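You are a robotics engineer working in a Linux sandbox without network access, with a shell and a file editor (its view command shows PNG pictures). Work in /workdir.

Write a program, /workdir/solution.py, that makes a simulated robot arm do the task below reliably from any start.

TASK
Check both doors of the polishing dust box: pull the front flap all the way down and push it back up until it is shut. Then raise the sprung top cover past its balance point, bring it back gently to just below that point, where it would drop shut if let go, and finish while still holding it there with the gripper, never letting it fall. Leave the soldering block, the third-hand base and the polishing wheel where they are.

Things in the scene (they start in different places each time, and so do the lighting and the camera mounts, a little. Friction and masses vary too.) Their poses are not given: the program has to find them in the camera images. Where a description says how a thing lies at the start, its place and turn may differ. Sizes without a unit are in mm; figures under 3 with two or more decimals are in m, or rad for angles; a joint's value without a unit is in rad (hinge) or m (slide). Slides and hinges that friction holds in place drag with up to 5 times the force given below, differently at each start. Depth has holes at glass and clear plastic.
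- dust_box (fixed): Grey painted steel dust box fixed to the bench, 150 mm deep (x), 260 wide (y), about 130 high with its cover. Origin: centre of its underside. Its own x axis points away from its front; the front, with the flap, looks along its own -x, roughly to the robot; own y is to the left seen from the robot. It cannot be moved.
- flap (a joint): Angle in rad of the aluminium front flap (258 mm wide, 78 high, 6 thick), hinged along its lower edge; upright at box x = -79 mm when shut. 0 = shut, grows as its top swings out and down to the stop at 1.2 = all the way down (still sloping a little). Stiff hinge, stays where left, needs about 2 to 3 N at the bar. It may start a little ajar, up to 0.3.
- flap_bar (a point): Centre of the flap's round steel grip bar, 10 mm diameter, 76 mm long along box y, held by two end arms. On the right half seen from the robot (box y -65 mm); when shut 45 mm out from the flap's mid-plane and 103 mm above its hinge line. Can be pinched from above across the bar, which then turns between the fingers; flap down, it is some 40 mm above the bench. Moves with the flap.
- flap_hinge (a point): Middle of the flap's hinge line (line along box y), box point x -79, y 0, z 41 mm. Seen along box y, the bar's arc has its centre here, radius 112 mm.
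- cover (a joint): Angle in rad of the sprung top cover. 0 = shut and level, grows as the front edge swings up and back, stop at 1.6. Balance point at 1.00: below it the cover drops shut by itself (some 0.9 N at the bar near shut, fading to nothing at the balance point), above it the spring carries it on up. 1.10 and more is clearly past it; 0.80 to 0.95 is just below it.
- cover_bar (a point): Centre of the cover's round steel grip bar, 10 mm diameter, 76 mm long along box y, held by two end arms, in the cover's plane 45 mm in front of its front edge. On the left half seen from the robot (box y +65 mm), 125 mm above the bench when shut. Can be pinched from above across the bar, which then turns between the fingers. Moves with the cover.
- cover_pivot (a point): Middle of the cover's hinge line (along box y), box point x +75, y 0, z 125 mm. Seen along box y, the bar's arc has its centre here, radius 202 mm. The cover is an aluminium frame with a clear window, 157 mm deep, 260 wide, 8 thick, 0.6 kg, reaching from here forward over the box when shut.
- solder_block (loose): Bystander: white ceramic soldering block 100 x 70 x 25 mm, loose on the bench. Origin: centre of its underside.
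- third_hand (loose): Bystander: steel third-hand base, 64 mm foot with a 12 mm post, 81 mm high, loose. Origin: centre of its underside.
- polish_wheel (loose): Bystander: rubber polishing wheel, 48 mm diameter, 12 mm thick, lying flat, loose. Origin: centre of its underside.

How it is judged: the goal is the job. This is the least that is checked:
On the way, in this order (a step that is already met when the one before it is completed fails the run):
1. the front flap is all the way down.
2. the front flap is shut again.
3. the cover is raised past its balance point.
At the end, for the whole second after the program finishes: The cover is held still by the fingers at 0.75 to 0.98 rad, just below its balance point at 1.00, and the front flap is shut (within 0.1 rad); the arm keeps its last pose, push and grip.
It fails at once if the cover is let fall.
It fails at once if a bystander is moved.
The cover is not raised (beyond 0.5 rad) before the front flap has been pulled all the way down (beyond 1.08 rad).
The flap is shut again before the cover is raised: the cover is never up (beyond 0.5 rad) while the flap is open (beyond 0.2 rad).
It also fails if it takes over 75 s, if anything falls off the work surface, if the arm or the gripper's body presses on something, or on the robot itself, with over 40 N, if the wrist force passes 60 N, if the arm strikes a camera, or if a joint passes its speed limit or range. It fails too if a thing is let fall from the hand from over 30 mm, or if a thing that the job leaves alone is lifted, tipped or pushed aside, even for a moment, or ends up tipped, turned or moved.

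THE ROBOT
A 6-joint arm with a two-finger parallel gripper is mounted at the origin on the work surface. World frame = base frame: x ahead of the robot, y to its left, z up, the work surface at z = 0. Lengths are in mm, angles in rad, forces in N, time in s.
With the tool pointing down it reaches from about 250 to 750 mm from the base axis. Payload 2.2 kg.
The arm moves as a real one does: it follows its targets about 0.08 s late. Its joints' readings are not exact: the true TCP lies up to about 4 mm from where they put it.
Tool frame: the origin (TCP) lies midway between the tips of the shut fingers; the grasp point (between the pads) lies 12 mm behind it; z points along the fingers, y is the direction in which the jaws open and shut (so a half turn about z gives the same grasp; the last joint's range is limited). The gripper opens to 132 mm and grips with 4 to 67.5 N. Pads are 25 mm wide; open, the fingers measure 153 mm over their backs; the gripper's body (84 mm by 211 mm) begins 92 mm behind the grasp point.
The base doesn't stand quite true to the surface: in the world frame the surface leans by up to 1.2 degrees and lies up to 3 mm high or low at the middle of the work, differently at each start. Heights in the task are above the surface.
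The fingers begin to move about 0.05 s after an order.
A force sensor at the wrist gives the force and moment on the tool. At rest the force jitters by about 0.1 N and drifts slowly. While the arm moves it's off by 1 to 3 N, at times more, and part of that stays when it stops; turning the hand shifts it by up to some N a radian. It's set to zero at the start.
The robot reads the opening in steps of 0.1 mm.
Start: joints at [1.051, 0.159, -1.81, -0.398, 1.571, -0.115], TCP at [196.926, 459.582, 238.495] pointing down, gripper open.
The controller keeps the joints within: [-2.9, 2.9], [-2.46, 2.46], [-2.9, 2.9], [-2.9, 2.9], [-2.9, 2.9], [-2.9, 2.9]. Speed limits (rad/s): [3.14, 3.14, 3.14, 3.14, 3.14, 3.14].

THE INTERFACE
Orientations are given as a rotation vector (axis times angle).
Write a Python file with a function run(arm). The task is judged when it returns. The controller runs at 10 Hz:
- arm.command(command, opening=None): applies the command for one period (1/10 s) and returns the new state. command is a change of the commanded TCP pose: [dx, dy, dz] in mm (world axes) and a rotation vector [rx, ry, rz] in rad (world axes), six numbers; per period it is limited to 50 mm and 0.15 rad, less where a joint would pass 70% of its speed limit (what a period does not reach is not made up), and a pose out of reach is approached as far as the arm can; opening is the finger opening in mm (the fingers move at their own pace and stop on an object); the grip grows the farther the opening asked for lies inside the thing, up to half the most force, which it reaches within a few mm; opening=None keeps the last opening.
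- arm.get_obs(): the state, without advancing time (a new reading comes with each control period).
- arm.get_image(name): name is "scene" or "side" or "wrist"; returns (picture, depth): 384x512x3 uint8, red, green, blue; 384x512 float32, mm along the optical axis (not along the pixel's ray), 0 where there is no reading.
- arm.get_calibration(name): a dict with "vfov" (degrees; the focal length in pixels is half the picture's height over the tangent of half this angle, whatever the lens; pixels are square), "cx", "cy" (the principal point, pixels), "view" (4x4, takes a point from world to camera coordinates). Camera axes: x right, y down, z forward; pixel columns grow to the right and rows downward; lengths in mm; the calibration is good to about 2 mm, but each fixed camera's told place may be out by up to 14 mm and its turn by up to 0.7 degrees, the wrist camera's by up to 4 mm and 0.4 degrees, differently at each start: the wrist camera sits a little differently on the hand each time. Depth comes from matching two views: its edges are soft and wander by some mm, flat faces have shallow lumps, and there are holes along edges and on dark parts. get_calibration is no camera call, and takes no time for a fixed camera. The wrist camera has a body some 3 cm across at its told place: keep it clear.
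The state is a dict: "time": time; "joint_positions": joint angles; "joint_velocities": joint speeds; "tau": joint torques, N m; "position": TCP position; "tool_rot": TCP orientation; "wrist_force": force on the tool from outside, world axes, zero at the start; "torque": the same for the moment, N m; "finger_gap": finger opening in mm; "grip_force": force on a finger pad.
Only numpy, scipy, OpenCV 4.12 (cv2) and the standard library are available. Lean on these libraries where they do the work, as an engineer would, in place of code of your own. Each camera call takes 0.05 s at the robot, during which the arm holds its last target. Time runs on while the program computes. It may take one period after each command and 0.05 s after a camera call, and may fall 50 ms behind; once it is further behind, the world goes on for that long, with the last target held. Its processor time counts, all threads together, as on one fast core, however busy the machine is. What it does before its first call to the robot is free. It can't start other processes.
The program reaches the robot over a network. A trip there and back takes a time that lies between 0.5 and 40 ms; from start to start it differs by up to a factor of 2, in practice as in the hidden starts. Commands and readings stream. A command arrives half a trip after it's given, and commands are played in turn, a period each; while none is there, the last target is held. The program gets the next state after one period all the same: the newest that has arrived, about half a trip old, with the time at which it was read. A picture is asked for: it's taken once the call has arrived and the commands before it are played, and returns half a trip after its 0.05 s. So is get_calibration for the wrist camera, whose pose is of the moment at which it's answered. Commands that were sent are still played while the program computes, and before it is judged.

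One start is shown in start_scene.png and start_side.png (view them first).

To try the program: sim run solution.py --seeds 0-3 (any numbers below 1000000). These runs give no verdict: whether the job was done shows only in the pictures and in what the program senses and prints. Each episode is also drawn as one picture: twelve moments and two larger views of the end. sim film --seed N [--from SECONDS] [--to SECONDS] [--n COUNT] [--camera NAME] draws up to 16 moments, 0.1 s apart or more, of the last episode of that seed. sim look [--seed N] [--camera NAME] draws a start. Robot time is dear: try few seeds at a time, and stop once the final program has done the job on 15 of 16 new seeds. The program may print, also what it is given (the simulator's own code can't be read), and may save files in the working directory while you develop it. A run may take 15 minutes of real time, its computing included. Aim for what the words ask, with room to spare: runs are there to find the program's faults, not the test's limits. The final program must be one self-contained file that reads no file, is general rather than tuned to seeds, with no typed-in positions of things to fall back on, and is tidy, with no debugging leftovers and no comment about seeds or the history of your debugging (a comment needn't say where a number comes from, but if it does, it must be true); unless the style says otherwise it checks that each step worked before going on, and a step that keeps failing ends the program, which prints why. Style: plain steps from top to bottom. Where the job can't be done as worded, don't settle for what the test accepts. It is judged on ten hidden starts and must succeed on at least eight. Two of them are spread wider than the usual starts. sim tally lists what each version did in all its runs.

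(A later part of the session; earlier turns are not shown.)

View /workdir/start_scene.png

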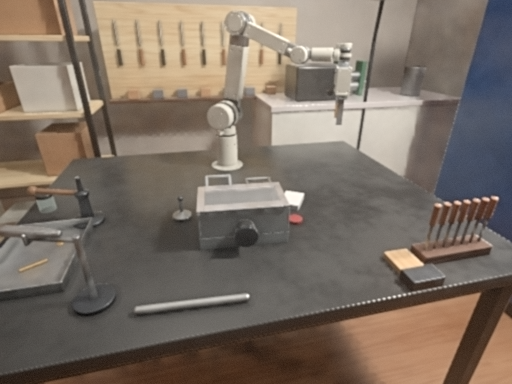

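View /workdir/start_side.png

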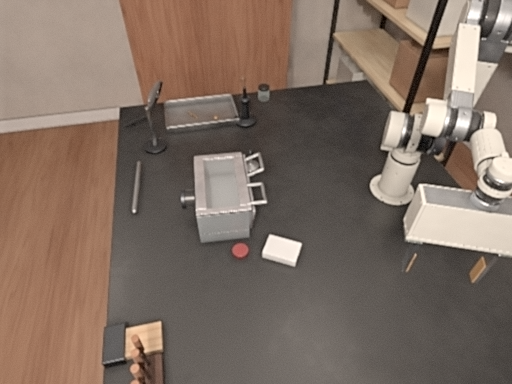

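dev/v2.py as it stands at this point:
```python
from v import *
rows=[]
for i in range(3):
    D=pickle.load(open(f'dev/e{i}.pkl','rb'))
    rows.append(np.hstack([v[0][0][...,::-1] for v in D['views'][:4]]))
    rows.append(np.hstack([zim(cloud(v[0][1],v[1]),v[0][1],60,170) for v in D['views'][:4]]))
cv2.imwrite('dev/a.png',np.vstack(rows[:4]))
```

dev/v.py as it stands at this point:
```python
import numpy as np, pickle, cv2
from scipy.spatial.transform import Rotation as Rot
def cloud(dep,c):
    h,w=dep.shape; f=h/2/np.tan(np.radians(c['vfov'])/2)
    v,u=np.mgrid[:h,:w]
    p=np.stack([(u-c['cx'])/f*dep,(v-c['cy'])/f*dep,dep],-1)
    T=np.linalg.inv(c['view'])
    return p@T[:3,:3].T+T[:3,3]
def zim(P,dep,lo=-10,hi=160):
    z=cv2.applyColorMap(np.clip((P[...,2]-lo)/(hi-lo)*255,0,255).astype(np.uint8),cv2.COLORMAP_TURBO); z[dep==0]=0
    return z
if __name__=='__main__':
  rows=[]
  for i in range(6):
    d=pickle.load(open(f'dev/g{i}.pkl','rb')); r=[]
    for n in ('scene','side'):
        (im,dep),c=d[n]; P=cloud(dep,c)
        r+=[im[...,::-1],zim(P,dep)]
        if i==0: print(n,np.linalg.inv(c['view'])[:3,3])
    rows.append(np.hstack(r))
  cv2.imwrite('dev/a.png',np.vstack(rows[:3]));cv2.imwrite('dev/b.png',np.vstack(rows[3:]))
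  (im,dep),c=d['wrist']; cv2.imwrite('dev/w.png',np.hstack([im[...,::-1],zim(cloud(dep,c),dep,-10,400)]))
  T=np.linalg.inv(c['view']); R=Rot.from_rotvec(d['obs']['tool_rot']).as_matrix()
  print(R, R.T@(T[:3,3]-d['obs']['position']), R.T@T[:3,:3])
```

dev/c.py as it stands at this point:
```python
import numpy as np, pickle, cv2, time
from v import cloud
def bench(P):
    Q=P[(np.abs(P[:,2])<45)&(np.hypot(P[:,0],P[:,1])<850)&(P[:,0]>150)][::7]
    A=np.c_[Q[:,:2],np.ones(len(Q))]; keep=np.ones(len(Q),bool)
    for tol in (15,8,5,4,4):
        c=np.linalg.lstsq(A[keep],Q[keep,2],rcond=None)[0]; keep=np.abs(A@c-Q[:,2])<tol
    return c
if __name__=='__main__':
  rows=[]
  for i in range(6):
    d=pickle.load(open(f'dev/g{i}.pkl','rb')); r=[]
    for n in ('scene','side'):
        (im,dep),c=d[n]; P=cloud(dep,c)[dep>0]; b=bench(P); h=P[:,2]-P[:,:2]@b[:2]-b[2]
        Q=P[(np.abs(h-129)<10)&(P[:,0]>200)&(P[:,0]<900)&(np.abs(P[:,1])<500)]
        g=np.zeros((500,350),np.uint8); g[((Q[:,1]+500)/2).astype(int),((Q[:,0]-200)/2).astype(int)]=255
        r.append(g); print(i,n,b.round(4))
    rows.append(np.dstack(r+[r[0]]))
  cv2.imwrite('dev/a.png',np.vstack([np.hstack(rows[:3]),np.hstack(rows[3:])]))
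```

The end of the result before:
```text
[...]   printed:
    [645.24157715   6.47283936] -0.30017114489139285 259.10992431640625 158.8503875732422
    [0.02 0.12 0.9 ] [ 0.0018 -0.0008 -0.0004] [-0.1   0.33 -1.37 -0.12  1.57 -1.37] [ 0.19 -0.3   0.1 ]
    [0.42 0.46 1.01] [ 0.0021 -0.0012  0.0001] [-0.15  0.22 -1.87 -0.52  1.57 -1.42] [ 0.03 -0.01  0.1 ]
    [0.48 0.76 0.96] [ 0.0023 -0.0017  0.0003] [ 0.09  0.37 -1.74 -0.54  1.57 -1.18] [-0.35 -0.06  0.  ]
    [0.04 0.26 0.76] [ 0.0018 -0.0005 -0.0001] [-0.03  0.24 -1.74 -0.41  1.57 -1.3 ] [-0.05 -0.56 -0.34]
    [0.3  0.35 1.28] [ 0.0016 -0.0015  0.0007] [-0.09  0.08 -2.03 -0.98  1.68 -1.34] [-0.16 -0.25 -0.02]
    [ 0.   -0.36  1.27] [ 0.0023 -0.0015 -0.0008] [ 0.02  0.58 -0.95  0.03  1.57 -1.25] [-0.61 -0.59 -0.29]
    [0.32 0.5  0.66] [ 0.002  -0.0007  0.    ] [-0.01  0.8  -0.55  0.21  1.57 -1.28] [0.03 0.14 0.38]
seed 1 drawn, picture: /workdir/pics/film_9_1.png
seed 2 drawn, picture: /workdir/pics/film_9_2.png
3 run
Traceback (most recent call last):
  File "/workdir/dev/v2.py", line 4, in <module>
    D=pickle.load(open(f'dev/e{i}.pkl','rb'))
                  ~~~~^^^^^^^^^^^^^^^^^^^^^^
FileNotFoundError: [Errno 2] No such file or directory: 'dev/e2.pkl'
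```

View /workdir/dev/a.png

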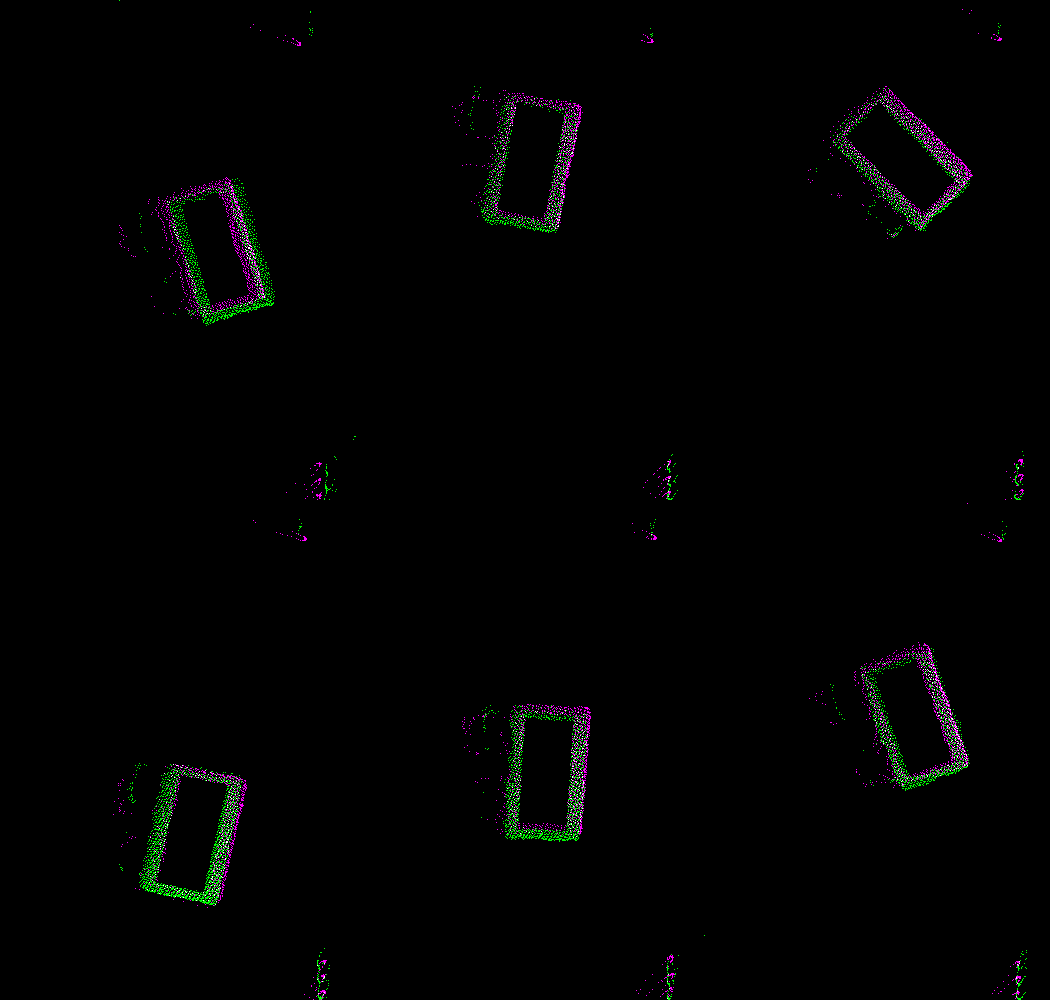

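```bash
cd /workdir; sed -i 's/range(3)/range(2)/' dev/v2.py; python dev/v2.py
```

View /workdir/dev/a.png

View /workdir/pics/film_9_2.png

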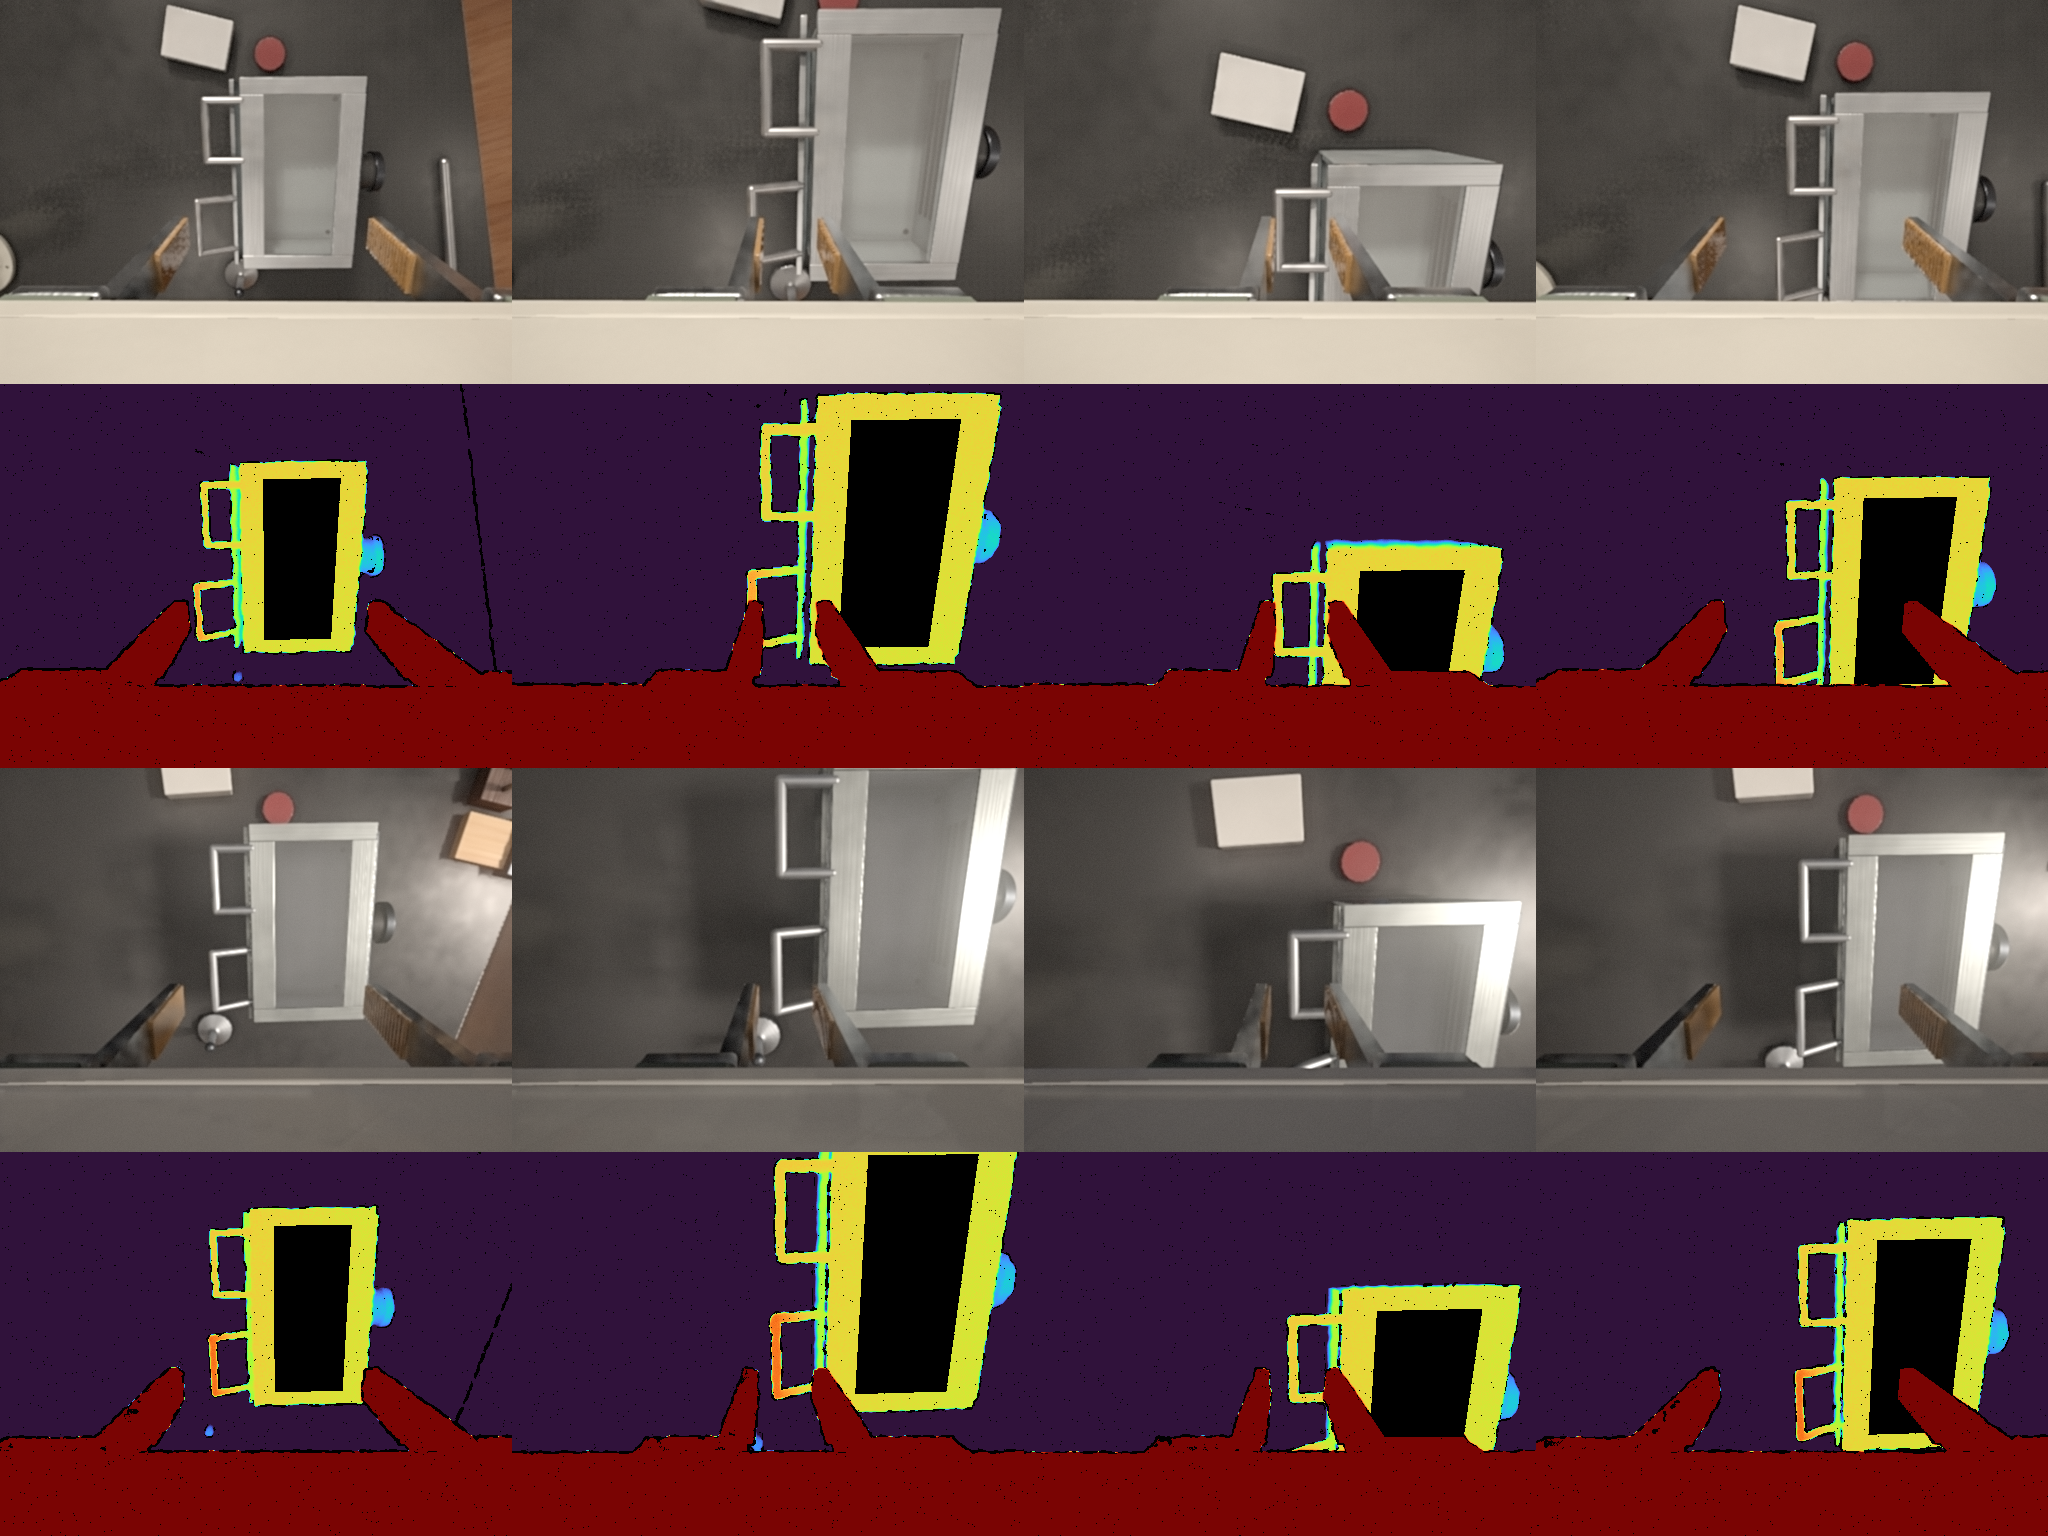

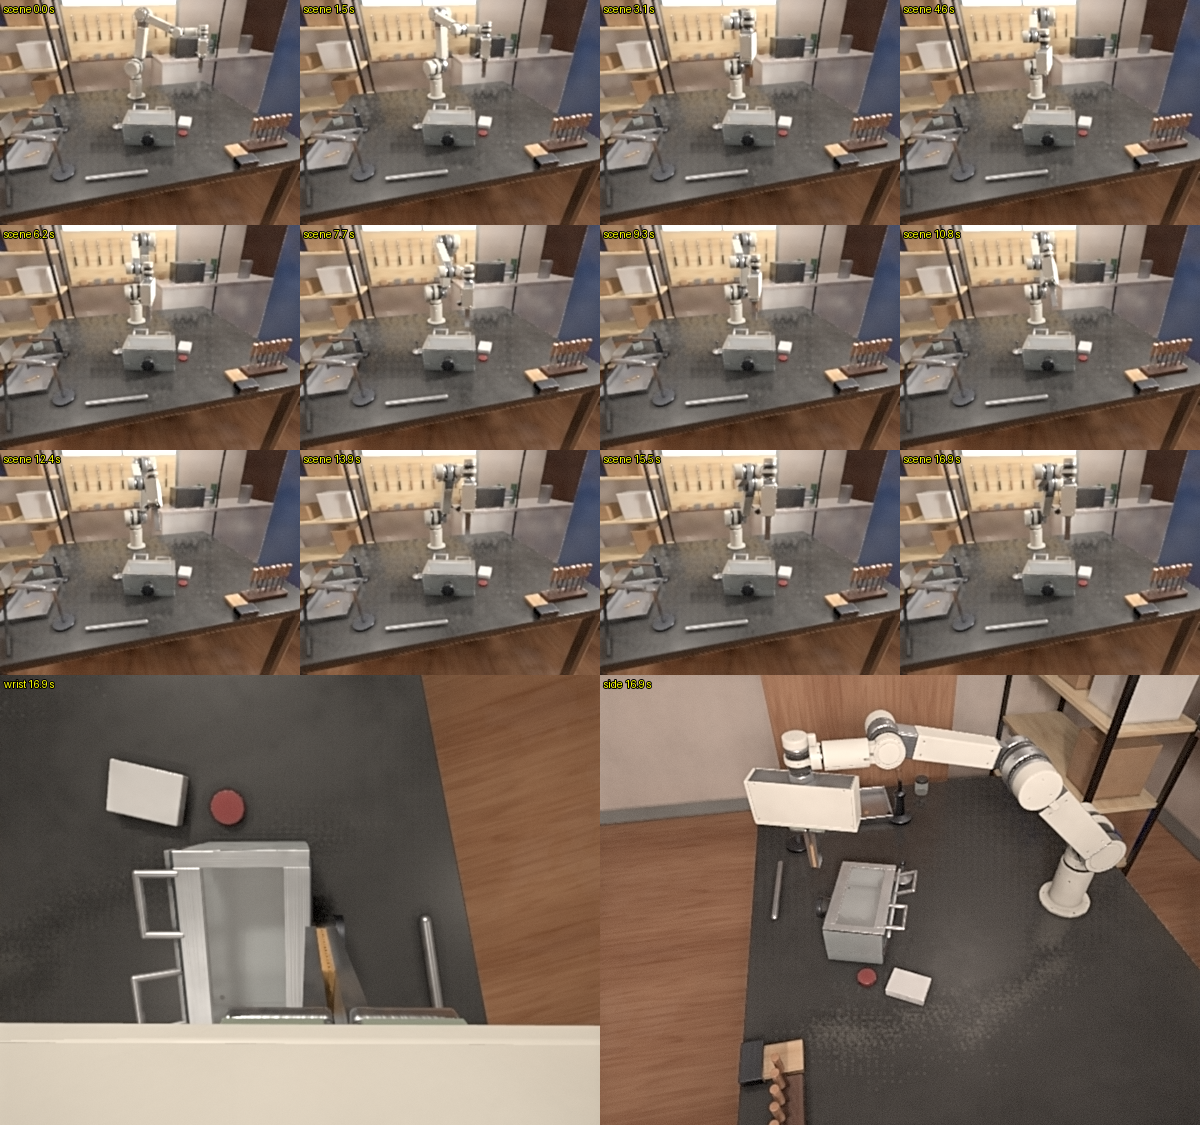

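```bash
cd /workdir; cat > dev/m.py <<'E'
from v import *
from c import bench
from scipy.optimize import least_squares
np.set_printoptions(precision=2,suppress=True,linewidth=160)
ims=[]
for i in range(2):
    D=pickle.load(open(f'dev/e{i}.pkl','rb')); p,a=D['box']; print('coarse',p,a)
    for k,((im,dep),c,s) in enumerate(D['views']):
        P=cloud(dep,c); b=bench(P[dep>0]); h=P[...,2]-P[...,:2]@b[:2]-b[2]
        top=(dep>0)&(abs(h-129)<6); 
        ht=np.median(h[top])
        m=cv2.morphologyEx((dep==0).astype(np.uint8),cv2.MORPH_OPEN,np.ones((7,7)))
        n,l,st,_=cv2.connectedComponentsWithStats(m); j=1+np.argmax(st[1:,4])
        cam=np.linalg.inv(c['view'])[:3,3]; ray=cloud(np.ones_like(dep),c)[l==j]-cam
        nn=np.r_[-b[:2],1]; t=(b[2]+ht-nn@cam)/(ray@nn); W=cam+ray*t[:,None]
        (x,y),(w,hh),an=cv2.minAreaRect(W[:,:2].astype(np.float32)); an=np.radians(an)+(np.pi/2 if w>hh else 0)
        if np.cos(an)<0: an-=np.pi
        print(k,'plane',b*[1000,1000,1],'z0 %.2f'%(b@[*p,1]),'top %.2f'%ht,'win',np.array([x,y,min(w,hh),max(w,hh)]),'%.4f'%an)
        if k==0: C=np.array([x,y]); A=an
        L=np.dstack([(P[...,:2]-C)@np.array([[np.cos(A),-np.sin(A)],[np.sin(A),np.cos(A)]]),h])[dep>0]
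        for y0 in (65,-65):
            q=L[(abs(L[:,1]-y0)<22)&(L[:,0]<-108)&(L[:,0]>-175)&(L[:,2]>100)&(L[:,2]<160)]
            if len(q): print('    bar',y0,len(q),np.percentile(q[:,0],[5,50,95]),np.percentile(q[:,2],[5,50,95]))
        if k in(0,1):
            g=np.zeros((500,900,3),np.uint8)
            for y0,col in ((65,(0,255,0)),(-65,(0,0,255))):
                q=L[(abs(L[:,1]-y0)<22)&(L[:,0]<100)&(L[:,0]>-199)&(L[:,2]>-5)&(L[:,2]<160)]
                g[(480-q[:,2]*3).astype(int),((q[:,0]+200)*3).astype(int)]=col
            ims.append(g)
        if k in (0,1,4):
            R=Rot.from_rotvec(s['tool_rot']).as_matrix(); T=((P-s['position'])@R)[dep>0]
            for sg in (1,-1):
                q=T[(T[:,2]>-40)&(T[:,2]<15)&(T[:,1]*sg>0)]
                print('    finger',s['finger_gap'],np.percentile(q[:,0],[2,50,98]),np.percentile(q[:,1],[2,50,98]),np.percentile(q[:,2],[98,99.5]))
cv2.imwrite('dev/a.png',np.vstack([np.hstack(ims[:2]),np.hstack(ims[2:])]))
# kinematics
Q=np.array([l[2]['joint_positions'] for l in D['log']]);X=np.array([l[2]['position'] for l in D['log']]);Z=Rot.from_rotvec([l[2]['tool_rot'] for l in D['log']]).apply([0,0,1])
r=X[:,0]*np.cos(Q[:,0])+X[:,1]*np.sin(Q[:,0]); zr=Z[:,0]*np.cos(Q[:,0])+Z[:,1]*np.sin(Q[:,0])
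an=np.c_[Q[:,1],Q[:,1]-Q[:,2],Q[:,1]-Q[:,2]+Q[:,3]]
A=np.r_[np.c_[np.sin(an),zr,0*r],np.c_[np.cos(an),Z[:,2],0*r+1]]; sol=np.linalg.lstsq(A,np.r_[r,X[:,2]],rcond=None); print(sol[:2])
E
python dev/m.py
```

View /workdir/dev/a.png

```text
coarse [645.24   6.47] -0.30017114489139285
0 plane [-1.55 13.57 -0.49] z0 -1.41 top 128.23 win [618.64 -10.19  96.04 217.92] -0.2939
    bar 65 225 [-128.68 -121.86 -119.19] [109.55 127.87 129.78]
    bar -65 183 [-147.32 -136.7  -134.12] [108.84 136.35 139.41]
    finger 132.355 [-27.75   0.66   8.9 ] [65.36 66.27 94.29] [ 4.87 11.52]
    finger 132.355 [-28.81   3.05   9.25] [-84.03 -66.01 -65.19] [ 6.18 12.45]
1 plane [-1.2  13.97 -1.09] z0 -1.78 top 128.24 win [618.3  -10.01  95.24 217.07] -0.2941
    bar 65 508 [-126.95 -122.76 -118.56] [110.26 128.28 130.07]
    bar -65 113 [-143.47 -137.51 -133.04] [118.13 137.48 148.24]
    finger 39.964 [-37.98   5.67   9.07] [19.15 21.36 31.96] [ 7.67 10.88]
    finger 39.964 [-37.94   8.21   9.17] [-65.89 -24.74 -19.48] [ 8.96 13.3 ]
2 plane [-1.58 12.22 -0.82] z0 -1.76 top 128.28 win [634.86  45.15  95.09 103.72] -0.2938
    bar 65 341 [-125.78 -122.2  -118.67] [117.03 128.96 145.73]
3 plane [-1.47 13.04 -0.78] z0 -1.65 top 128.27 win [618.04 -10.76  95.4  219.66] -0.2943
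    bar 65 330 [-126.54 -122.22 -118.85] [115.09 128.17 129.89]
    bar -65 271 [-142.31 -136.73 -133.19] [117.85 137.41 139.16]
4 plane [-1.71 14.35 -1.8 ] z0 -2.80 top 128.30 win [620.98  -0.81  95.22 197.54] -0.2946
    bar 65 243 [-125.84 -123.22 -117.57] [113.67 128.08 130.59]
    bar -65 245 [-141.48 -137.81 -131.24] [109.48 137.25 140.42]
    finger 0.412 [-38.72   8.54   9.4 ] [ 0.12  5.55 21.46] [-2.82 -1.48]
    finger 0.412 [-35.93   8.96   9.63] [-60.59  -5.61  -0.27] [-3.12 -2.73]
5 plane [-1.85 12.68 -0.2 ] z0 -1.31 top 128.16 win [624.5    7.75  96.03 180.51] -0.2936
    bar 65 195 [-132.06 -122.15 -118.92] [108.04 127.29 129.8 ]
    bar -65 155 [-145.6  -136.34 -133.46] [111.8  136.58 139.25]
coarse [585.49 171.03] 0.21109333327625876
0 plane [-25.21  -4.79  13.46] z0 -2.12 top 128.35 win [578.9  170.76  95.94 218.  ] 0.2285
    bar 65 234 [-127.4  -122.36 -119.99] [111.34 127.98 130.01]
    bar -65 231 [-136.48 -128.09 -125.43] [118.17 142.2  144.21]
    finger 132.355 [-22.69   2.58  10.52] [61.88 62.99 85.32] [ 1.1  11.94]
    finger 132.355 [-29.85   3.57  10.24] [-85.27 -69.64 -68.43] [ 5.81 11.08]
1 plane [-24.97  -3.97  12.58] z0 -2.72 top 128.33 win [578.7  171.12  95.11 217.53] 0.2302
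    bar 65 549 [-126.66 -122.75 -118.58] [111.97 128.47 130.09]
    bar -65 409 [-132.15 -128.26 -124.17] [120.93 142.95 144.41]
    finger 39.964 [-31.35   6.46  10.23] [16.18 18.58 38.82] [11.82 14.11]
    finger 39.964 [-46.61   9.19  10.47] [-39.63 -26.77 -16.91] [ 7.72 12.44]
2 plane [-24.92  -5.96  13.01] z0 -2.60 top 128.39 win [568.69 216.01  94.98 127.38] 0.2301
    bar 65 444 [-126.14 -122.47 -117.84] [111.13 128.54 130.27]
3 plane [-25.08  -5.03  12.9 ] z0 -2.65 top 128.34 win [578.65 171.46  95.28 217.74] 0.2302
    bar 65 357 [-126.77 -122.77 -118.28] [111.47 128.25 130.14]
    bar -65 284 [-132.29 -128.62 -124.54] [109.52 142.61 144.67]
4 plane [-24.33  -5.2   10.52] z0 -4.61 top 128.35 win [577.25 176.4   95.18 205.84] 0.2293
    bar 65 237 [-125.95 -123.19 -116.28] [108.47 128.19 130.39]
    bar -65 231 [-132.09 -129.29 -122.57] [118.87 142.34 144.48]
    finger 0.412 [-55.67  10.26  10.94] [ 0.11  3.56 94.53] [ 0.59 11.72]
    finger 0.412 [ 8.64 10.   10.95] [-14.01  -7.22  -0.32] [-5.15 -3.82]
5 plane [-24.92  -5.86  14.08] z0 -1.51 top 128.37 win [577.63 179.57  96.03 200.96] 0.2306
    bar 65 228 [-128.91 -121.43 -118.55] [107.14 127.81 130.03]
    bar -65 169 [-137.92 -126.79 -123.87] [113.75 142.14 144.52]
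(array([370.9 , 293.28, 167.69, 261.38, 247.17]), array([0.]))
```

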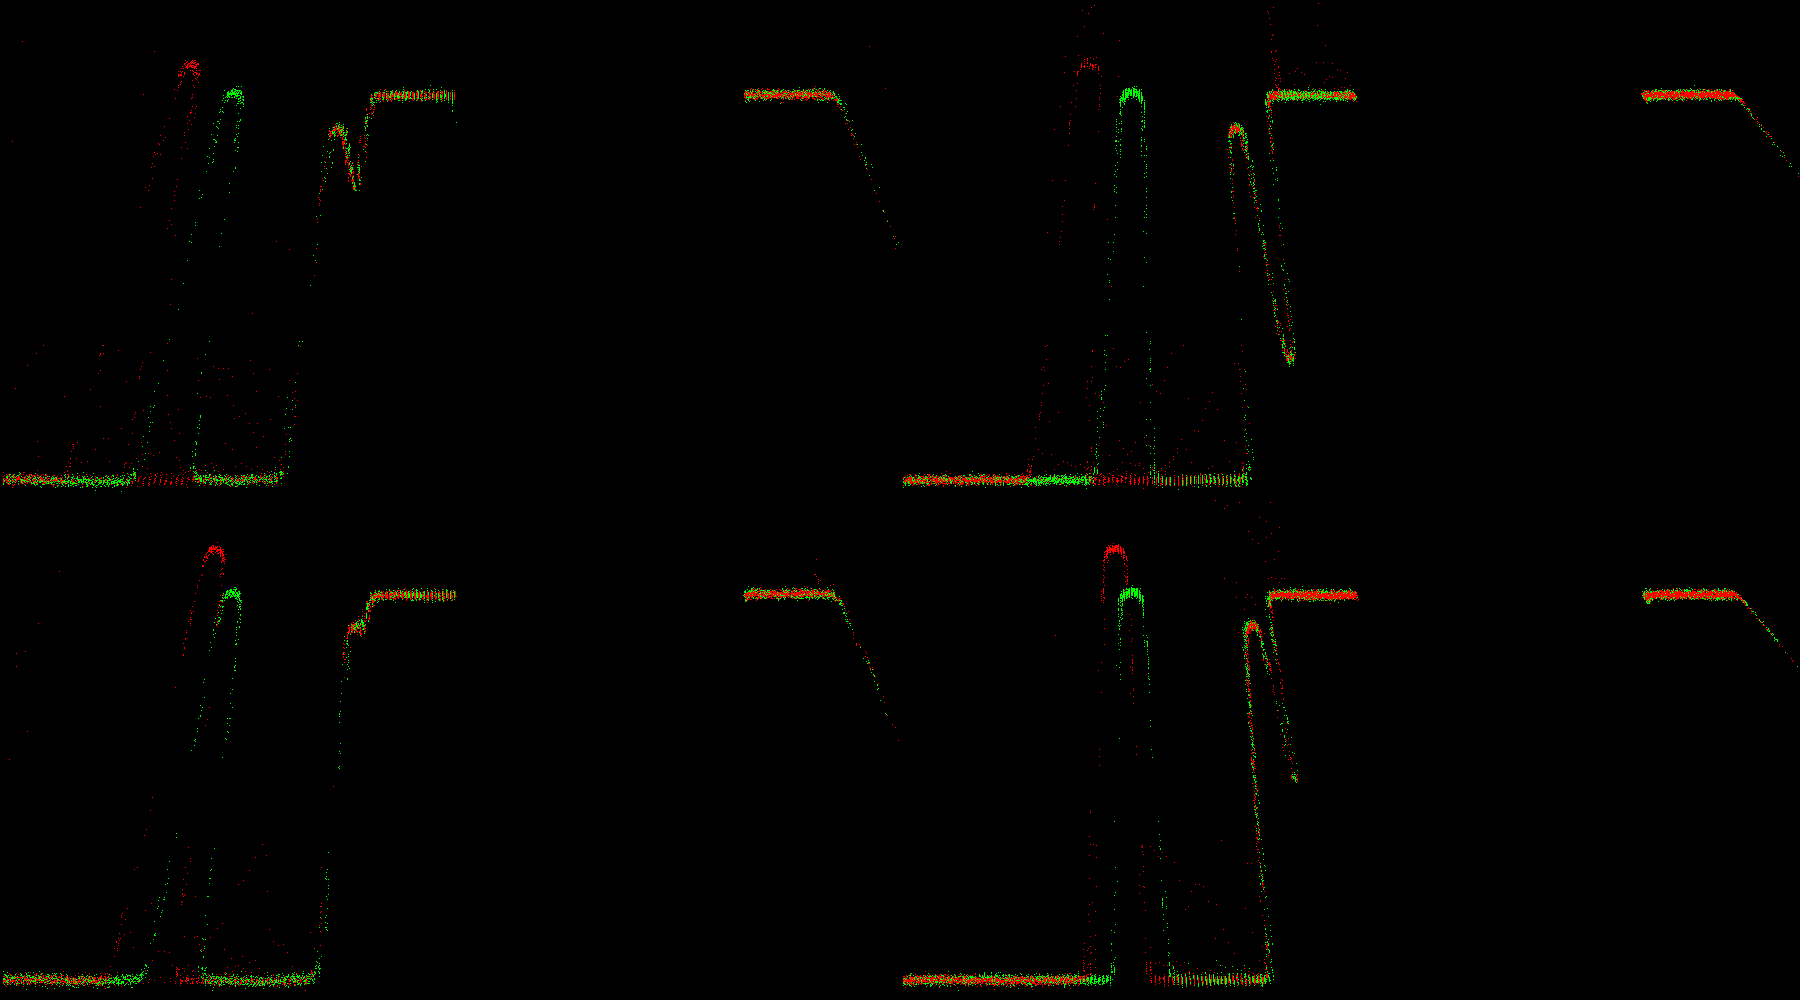

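```bash
cd /workdir; cat > solution.py <<'E'
"""Check both doors of the polishing dust box.

The fixed cameras find the box roughly and the wrist camera finds it exactly. Each door is
pinched by its bar and led along its arc, while the hand yields to forces across the arc.
Lengths are in mm, angles in rad, forces in N.
"""
from dataclasses import dataclass

import cv2
import numpy as np
from scipy.spatial.transform import Rotation

PERIOD = 0.1
TRIES = 3

# The box, in its own frame.
TOP_HEIGHT = 129.0
COVER_SIZE = np.array([157.0, 260.0])
WINDOW_SIZE = np.array([96.0, 218.0])
WINDOW_CENTRE = np.array([-3.5, 0.0, TOP_HEIGHT])
BAR_DIAMETER = 10.0
FLAP_DOWN = 1.2
COVER_PAST_BALANCE = 1.2
COVER_HOLD = 0.875

# The hand, in the box frame. Its jaws close along x. It leans towards the robot, which keeps
# its body off the cover's edge when the flap is down and adds reach when the cover is up.
HAND_TURN = Rotation.from_euler("y", -0.15) * Rotation.from_matrix([[0, 1, 0], [1, 0, 0], [0, 0, -1]])
FINGER_AXIS = HAND_TURN.apply([0, 0, 1])
JAW_AXIS = HAND_TURN.apply([0, 1, 0])
BOX_VIEW = np.array([-55.0, -35.0, 295.0])
BAR_VIEW = np.array([-138.0, -65.0, 215.0])
GRIP_DEPTH = 16.0       # of the bar behind the fingertips
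CLEARANCE = 60.0        # along the fingers, between a grip and the pose above it
WIDE, NARROW, SHUT = 132.0, 34.0, 0.0

BUMP_FORCE = 12.0       # unexpected contact on the way to a bar
STOP_FORCE = 7.0        # rise over a door's running drag that marks its end stop
JAM_FORCE = 42.0
YIELD_GAIN = 0.04       # mm per N and period
YIELD_DEADBAND = 1.0
YIELD_LIMIT = 12.0


class StepFailed(Exception):
    """A step did not work; the message says why."""


@dataclass
class Door:
    """A door's bar on its arc, in the box frame."""
    name: str
    hinge: np.ndarray       # point of the hinge line abreast of the bar's centre
    lever: np.ndarray       # from there to the bar's centre when shut
    axis: np.ndarray        # the door opens about this

    def bar(self, angle):
        return self.hinge + Rotation.from_rotvec(self.axis * angle).apply(self.lever)

    def tangent(self, angle):
        return np.cross(self.axis, self.bar(angle) - self.hinge) / np.linalg.norm(self.lever)

    def angle_of(self, points):
        out = points - self.hinge
        return np.arctan2(out @ np.cross(self.axis, self.lever), out @ self.lever)

    def grip_point(self, angle):
        return self.bar(angle) + GRIP_DEPTH * FINGER_AXIS

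    def above(self, angle):
        return self.grip_point(angle) - CLEARANCE * FINGER_AXIS


FLAP = Door("flap", np.array([-79.0, -65, 41]), np.array([-45.0, 0, 103]), np.array([0.0, -1, 0]))
COVER = Door("cover", np.array([75.0, 65, 125]), np.array([-202.0, 0, 0]), np.array([0.0, 1, 0]))


@dataclass
class Frame:
    origin: np.ndarray
    turn: Rotation

    def to_world(self, points):
        return self.origin + self.turn.apply(points)

    def from_world(self, points):
        return self.turn.inv().apply(points - self.origin)


# ---------------------------------------------------------------- seeing

def take_depth(arm, camera):
    """Return the depth picture, the camera's place and each pixel's ray (of unit depth)."""
    _, depth = arm.get_image(camera)
    calibration = arm.get_calibration(camera)
    focal = depth.shape[0] / 2 / np.tan(np.radians(calibration["vfov"]) / 2)
    row, col = np.indices(depth.shape)
    rays = np.dstack([(col - calibration["cx"]) / focal, (row - calibration["cy"]) / focal,
                      np.ones(depth.shape)])
    pose = np.linalg.inv(calibration["view"])
    return depth, pose[:3, 3], rays @ pose[:3, :3].T


def points_of(depth, eye, rays):
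    return eye + rays[depth > 0] * depth[depth > 0, None]


def fit_bench(points):
    """Return the bench's plane as (normal, offset): height = point @ normal - offset."""
    near = (np.abs(points[:, 2]) < 45) & (points[:, 0] > 150) & (np.hypot(*points[:, :2].T) < 850)
    points = points[near][::7]
    if len(points) < 500:
        raise StepFailed("the bench is not in view")
    design = np.c_[points[:, :2], np.ones(len(points))]
    keep = np.ones(len(points), bool)
    for tolerance in (15, 8, 5, 4, 4):
        plane = np.linalg.lstsq(design[keep], points[keep, 2], rcond=None)[0]
        keep = np.abs(design @ plane - points[:, 2]) < tolerance
    normal = np.r_[-plane[:2], 1]
    return normal / np.linalg.norm(normal), plane[2] / np.linalg.norm(normal)


def box_frame(window_centre, yaw, up):
    """The box's frame from its window; of the two ways round, the front looks to the robot."""
    ahead = np.array([np.cos(yaw), np.sin(yaw), 0])
    ahead *= np.sign(ahead @ window_centre)
    left = np.cross(up, ahead)
    left /= np.linalg.norm(left)
    turn = Rotation.from_matrix(np.column_stack([np.cross(left, up), left, up]))
    return Frame(window_centre - turn.apply(WINDOW_CENTRE), turn)


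def match_cover(points):
    """Match the cover's frame to a top view of the points at its height: (score, box frame)."""
    cell, reach, half = 7.0, 1000.0, 26
    up, offset = fit_bench(points)
    level = points[np.abs(points @ up - offset - TOP_HEIGHT) < 12]
    edges = np.arange(-reach, reach, cell)
    seen = (np.histogram2d(level[:, 0], level[:, 1], [edges, edges])[0] > 0).astype(np.float32)
    grid = np.moveaxis(np.mgrid[-half:half + 1, -half:half + 1], 0, -1) * cell
    best = (-np.inf, None, None)
    for yaw in np.radians(np.arange(0, 180, 4)):
        local = np.abs(grid @ [[np.cos(yaw), -np.sin(yaw)], [np.sin(yaw), np.cos(yaw)]])
        ring = (local <= COVER_SIZE / 2).all(-1) & (local > WINDOW_SIZE / 2).any(-1)
        rest = (local <= COVER_SIZE / 2 + 20).all(-1) & ~ring
        template = (ring / ring.sum() - rest / rest.sum()).astype(np.float32)
        _, score, _, (col, row) = cv2.minMaxLoc(cv2.matchTemplate(seen, template, cv2.TM_CCORR))
        if score > best[0]:
            best = (score, edges[[row + half, col + half]] + cell / 2, yaw)
    score, centre, yaw = best
    return score, box_frame(np.r_[centre, TOP_HEIGHT], yaw, np.array([0.0, 0, 1]))


def find_box_roughly(arm):
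    for camera in ("side", "scene") * TRIES:
        score, box = match_cover(points_of(*take_depth(arm, camera)))
        if score > 0.4:
            return box
    raise StepFailed("neither fixed camera shows the dust box")


def wrist_camera_error(points, state):
    """How far the wrist camera misplaces things along the jaws, judged by the two open pads."""
    tool = Frame(state["position"], Rotation.from_rotvec(state["tool_rot"]))
    x, y, z = tool.from_world(points).T
    on_pads = (np.abs(x) < 7) & (z > -35) & (z < -8)
    errors = [y[on_pads] - side * state["finger_gap"] / 2 for side in (-1, 1)]
    errors = [error[np.abs(error) < 8] for error in errors]
    if min(map(len, errors)) < 20:
        return np.zeros(3)
    return tool.turn.apply([0, np.mean([np.median(error) for error in errors]), 0])


def take_wrist_depth(arm):
    depth, eye, rays = take_depth(arm, "wrist")
    return depth, eye - wrist_camera_error(points_of(depth, eye, rays), arm.get_obs()), rays


def see_window(arm):
    """Find the window as a hole in the wrist depth: (error of its size, box frame)."""
    depth, eye, rays = take_wrist_depth(arm)
    points = points_of(depth, eye, rays)
    up, offset = fit_bench(points)
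    level = points @ up
    level = level[np.abs(level - offset - TOP_HEIGHT) < 6]
    holes = cv2.morphologyEx((depth == 0).astype(np.uint8), cv2.MORPH_OPEN, np.ones((7, 7), np.uint8))
    outlines = cv2.findContours(holes, cv2.RETR_EXTERNAL, cv2.CHAIN_APPROX_NONE)[0]
    if len(level) < 500 or not outlines:
        raise StepFailed("the wrist camera does not show the cover and its window")
    top = np.median(level)
    candidates = []
    for outline in outlines:
        rim = rays[outline[:, 0, 1], outline[:, 0, 0]]
        rim = eye + rim * ((top - eye @ up) / (rim @ up))[:, None]
        centre, size, degrees = cv2.minAreaRect(rim[:, :2].astype(np.float32))
        yaw = np.radians(degrees + 90 * (size[0] > size[1]))
        centre = np.r_[centre, (top - up[:2] @ centre) / up[2]]
        candidates.append((np.abs(np.sort(size) - WINDOW_SIZE).max(), box_frame(centre, yaw, up)))
    return min(candidates, key=lambda candidate: candidate[0])


def see_door_angle(arm, box, door):
    """Read the angle of a nearly shut door from the upper side of its bar."""
    for _ in range(TRIES):
        centres = box.from_world(points_of(*take_wrist_depth(arm))) + 0.35 * BAR_DIAMETER * FINGER_AXIS
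        out = centres - door.hinge
        on_arc = np.abs(np.hypot(out[:, 0], out[:, 2]) - np.linalg.norm(door.lever)) < 5
        angles = door.angle_of(centres[on_arc & (np.abs(out[:, 1]) < 24)])
        angles = angles[(angles > -0.1) & (angles < 0.9)]
        if len(angles) > 40:
            return float(np.median(angles))
    raise StepFailed(f"the {door.name}'s bar is not to be seen")


# ---------------------------------------------------------------- moving

class Hand:
    """Drives the TCP to places in the box frame and reports what it feels there."""

    def __init__(self, arm, box):
        self.arm, self.box = arm, box
        self.state = arm.get_obs()
        self.force_zero = np.zeros(3)
        self.target = None              # last commanded TCP position, world frame
        self.give = np.zeros(3)         # how far the hand has yielded from a door's arc

    @property
    def position(self):
        return self.box.from_world(self.state["position"])

    @property
    def force(self):
        return self.box.turn.inv().apply(self.state["wrist_force"] - self.force_zero)

    @property
    def holds_bar(self):
        return abs(self.state["finger_gap"] - BAR_DIAMETER) < 3 and self.state["grip_force"] > 10

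    def step(self, place, turn=(0, 0, 0), opening=None):
        target = self.box.to_world(place)
        self.state = self.arm.command(np.r_[target - self.target, turn], opening)
        self.target = target

    def wait(self, seconds, opening=None):
        for _ in range(round(seconds / PERIOD)):
            self.state = self.arm.command(np.zeros(6), opening)

    def set_opening(self, opening):
        for _ in range(30):
            if abs(self.state["finger_gap"] - opening) < 1.5:
                return
            self.wait(PERIOD, opening)
        raise StepFailed(f"the fingers do not reach an opening of {opening:.0f} mm")

    def zero_force(self):
        self.wait(0.2)
        self.force_zero = self.state["wrist_force"].copy()

    def move(self, place, speed=200.0, opening=None, force_limit=JAM_FORCE):
        """Go straight to a place with nothing in hand. Return False if stopped by a contact."""
        for _ in range(TRIES):
            start, self.target = self.position, self.state["position"]
            turn = (self.box.turn * HAND_TURN * Rotation.from_rotvec(self.state["tool_rot"]).inv()).as_rotvec()
            seconds = max(np.linalg.norm(place - start) / speed, np.linalg.norm(turn) / 0.6, 0.5)
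            shares = (1 - np.cos(np.linspace(0, np.pi, int(seconds / PERIOD) + 2))) / 2
            for before, share in zip(shares, shares[1:]):
                self.step(start + share * (place - start), (share - before) * turn, opening)
                if np.linalg.norm(self.force) > force_limit:
                    return False
            self.wait(0.3)
            if np.linalg.norm(self.position - place) < 2:
                return True
        raise StepFailed("the arm cannot reach the place it needs")

    def travel(self, place, opening=None):
        if not self.move(place, opening=opening):
            raise StepFailed("the hand met an obstacle on its way")

    def yield_to(self, force):
        size = np.linalg.norm(force)
        if size > YIELD_DEADBAND:
            self.give += YIELD_GAIN * force * (1 - YIELD_DEADBAND / size)

    def door_angle(self, door):
        """The angle of the door in hand, from where the hand is."""
        return float(door.angle_of(self.position - GRIP_DEPTH * FINGER_AXIS))


def take_hold(hand, door, angle):
    """Come down over a bar and pinch it, letting the pads centre on it. Return whether it is held."""
    hand.travel(door.above(angle), NARROW)
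    hand.set_opening(NARROW)
    hand.zero_force()
    if not hand.move(door.grip_point(angle), speed=40, force_limit=BUMP_FORCE):
        return False
    hand.zero_force()
    hand.give = np.zeros(3)
    for opening in np.r_[np.linspace(20, BAR_DIAMETER - 3, 10), [SHUT] * 5]:
        hand.yield_to((hand.force @ JAW_AXIS) * JAW_AXIS)
        hand.step(door.grip_point(angle) + hand.give, opening=opening)
    return hand.holds_bar


def let_go(hand):
    hand.set_opening(NARROW)
    hand.wait(0.2)
    if not hand.move(hand.position - CLEARANCE * FINGER_AXIS, speed=70):
        raise StepFailed("the fingers are caught on a handle")


def lead(hand, door, angle):
    """Lead the door in hand to an angle for one period. Return the force against opening it."""
    tangent = door.tangent(angle)
    hand.yield_to(hand.force - (hand.force @ tangent) * tangent)
    hand.step(door.grip_point(angle) + hand.give)
    if not hand.holds_bar:
        raise StepFailed(f"the {door.name}'s bar slipped from the fingers")
    if np.linalg.norm(hand.force) > JAM_FORCE or np.linalg.norm(hand.give) > YIELD_LIMIT:
        raise StepFailed(f"the {door.name} is jammed at {hand.door_angle(door):.2f} rad")
    return -hand.force @ tangent


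def swing(hand, door, start, end, speed):
    """Lead a door smoothly between two angles. Return the drag felt in each period."""
    count = int(abs(end - start) / speed / PERIOD) + 3
    shares = (1 - np.cos(np.linspace(0, np.pi, count)[1:])) / 2
    return [np.sign(end - start) * lead(hand, door, start + share * (end - start)) for share in shares]


def swing_to_stop(hand, door, start, stop):
    """Lead a door near to a stop, creep on until the stop is felt, then ease off.

    Return the commanded angle at the end, and whether the stop was felt where it should be.
    """
    way, margin, creep = np.sign(stop - start), 0.12, 0.007
    angle = stop - way * margin
    drags = swing(hand, door, start, angle, 0.3)
    drag = np.median(drags[-10:])
    felt = False
    while not felt and way * (angle - stop) < margin + 0.05:
        angle += way * creep
        felt = way * lead(hand, door, angle) > drag + STOP_FORCE
    reached = hand.door_angle(door)
    for _ in range(15):
        if way * lead(hand, door, angle) < 3:
            break
        angle -= way * creep
    print(f"{door.name}: drag {drag:.1f} N, stop {'felt' if felt else 'not felt'} at {reached:.2f} rad")
    return angle, felt and abs(reached - stop) < 0.1


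# ---------------------------------------------------------------- the job

def locate_box(arm):
    """Bring the hand over the box and return it, working in the box's measured frame."""
    hand = Hand(arm, find_box_roughly(arm))
    for _ in range(TRIES + 1):
        hand.travel(BOX_VIEW, WIDE)
        size_error, hand.box = see_window(arm)
        if size_error < 4:
            return hand
        if size_error > 80:
            break
    raise StepFailed("the wrist camera does not show the cover's whole window")


def look_at_door(hand, door):
    hand.travel(BAR_VIEW, WIDE)
    hand.set_opening(WIDE)
    angle = see_door_angle(hand.arm, hand.box, door)
    print(f"{door.name}: seen at {angle:.2f} rad")
    return angle


def grasp_door(hand, door):
    """Find a door's bar and pinch it. Return the door's angle."""
    for _ in range(TRIES):
        angle = look_at_door(hand, door)
        if take_hold(hand, door, angle):
            return angle
        let_go(hand)
    raise StepFailed(f"could not get hold of the {door.name}'s bar")


def pull_flap_down(hand, angle):
    for _ in range(TRIES):
        angle, down = swing_to_stop(hand, FLAP, angle, FLAP_DOWN)
        if down:
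            return angle
        swing(hand, FLAP, angle, FLAP_DOWN - 0.4, 0.3)
        angle = FLAP_DOWN - 0.4
    raise StepFailed("the flap does not come down to its stop")


def shut_flap(hand, angle):
    for attempt in range(TRIES):
        if attempt:
            angle = grasp_door(hand, FLAP)
        swing_to_stop(hand, FLAP, angle, 0.0)
        let_go(hand)
        if look_at_door(hand, FLAP) < 0.06:
            return
    raise StepFailed("the flap does not shut")


def bring_cover_to(hand, start, end, speed):
    swing(hand, COVER, start, end, speed)
    for _ in range(5):
        lead(hand, COVER, end)
    reached = hand.door_angle(COVER)
    print(f"cover: held at {reached:.2f} rad")
    if abs(reached - end) > 0.05:
        raise StepFailed(f"the cover came to {reached:.2f} rad instead of {end:.2f}")


def run(arm):
    try:
        hand = locate_box(arm)

        angle = grasp_door(hand, FLAP)
        angle = pull_flap_down(hand, angle)
        shut_flap(hand, angle)

        angle = grasp_door(hand, COVER)
        bring_cover_to(hand, angle, COVER_PAST_BALANCE, 0.25)
        bring_cover_to(hand, COVER_PAST_BALANCE, COVER_HOLD, 0.12)
        hand.wait(1.0)
        if not hand.holds_bar:
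            raise StepFailed("the cover's bar slipped from the fingers")
        print("done: the flap is shut and the cover is held just below its balance point")
    except StepFailed as reason:
        print(f"stopped: {reason}")
E
cat > dev/off.py <<'E'
import sys; sys.path.insert(0,'/workdir')
import pickle,time,numpy as np, solution as S
np.set_printoptions(precision=2,suppress=True)
class A:
    def get_image(s,n): return s.im
    def get_calibration(s,n): return s.c
    def get_obs(s): return s.o
a=A()
for i in range(6):
    d=pickle.load(open(f'dev/g{i}.pkl','rb'))
    for n in('side','scene'):
        a.im,a.c=d[n]; t=time.process_time(); sc,b=S.match_cover(S.points_of(*S.take_depth(a,n))); print(i,n,round(sc,2),b.origin,b.turn.as_rotvec()[2].round(2),round(time.process_time()-t,2))
for i in range(2):
    D=pickle.load(open(f'dev/e{i}.pkl','rb'))
    a.im,a.c,a.o=D['views'][0]; e,b=S.see_window(a); print(e,b.origin,b.turn.as_rotvec())
    for k in (0,1,3):
        a.im,a.c,a.o=D['views'][k]; print(S.wrist_camera_error(S.points_of(*S.take_depth(a,'w')),a.o),S.see_door_angle(a,b,S.FLAP),S.see_door_angle(a,b,S.COVER))
E
python dev/off.py
```

```text
0 side 0.85 [644.86   3.54   0.  ] -0.28 0.24
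0 scene 0.82 [623.86  -3.46   0.  ] -0.28 0.26
1 side 0.79 [ 567.97 -170.01    0.  ] 0.14 0.29
1 scene 0.78 [ 567.92 -176.77    0.  ] 0.21 0.28
2 side 0.82 [ 609.02 -179.93    0.  ] -0.77 0.27
2 scene 0.77 [ 602.02 -186.93    0.  ] -0.77 0.26
3 side 0.84 [588.92 166.23   0.  ] 0.21 0.29
3 scene 0.73 [595.92 166.23   0.  ] 0.21 0.27
4 side 0.86 [595.99  46.74   0.  ] 0.07 0.28
4 scene 0.77 [595.99  39.74   0.  ] 0.07 0.27
5 side 0.82 [630.79 -66.7   -0.  ] -0.35 0.3
5 scene 0.77 [623.79 -66.7   -0.  ] -0.35 0.27
0.0793914794921875 [621.66  -9.41  -2.37] [ 0.01  0.   -0.29]
[ 0.13 -0.04  0.  ] 0.15922758138517637 0.002830732878970806
[ 0.1  -0.03  0.  ] 0.1619843298279799 0.002003251369923322
[ 0.22 -0.07  0.  ] 0.16052364636113844 0.0017725050227572214
0.06390380859375 [582.24 171.61  -2.65] [-0.    0.03  0.23]
[-3.19 -0.68 -0.  ] 0.07326181121091169 0.001479120173210865
[-3.35 -0.72 -0.  ] 0.07640865692827642 0.0012443538017545062
[-3.13 -0.67 -0.  ] 0.07806546724792714 0.0004530774921248682
```

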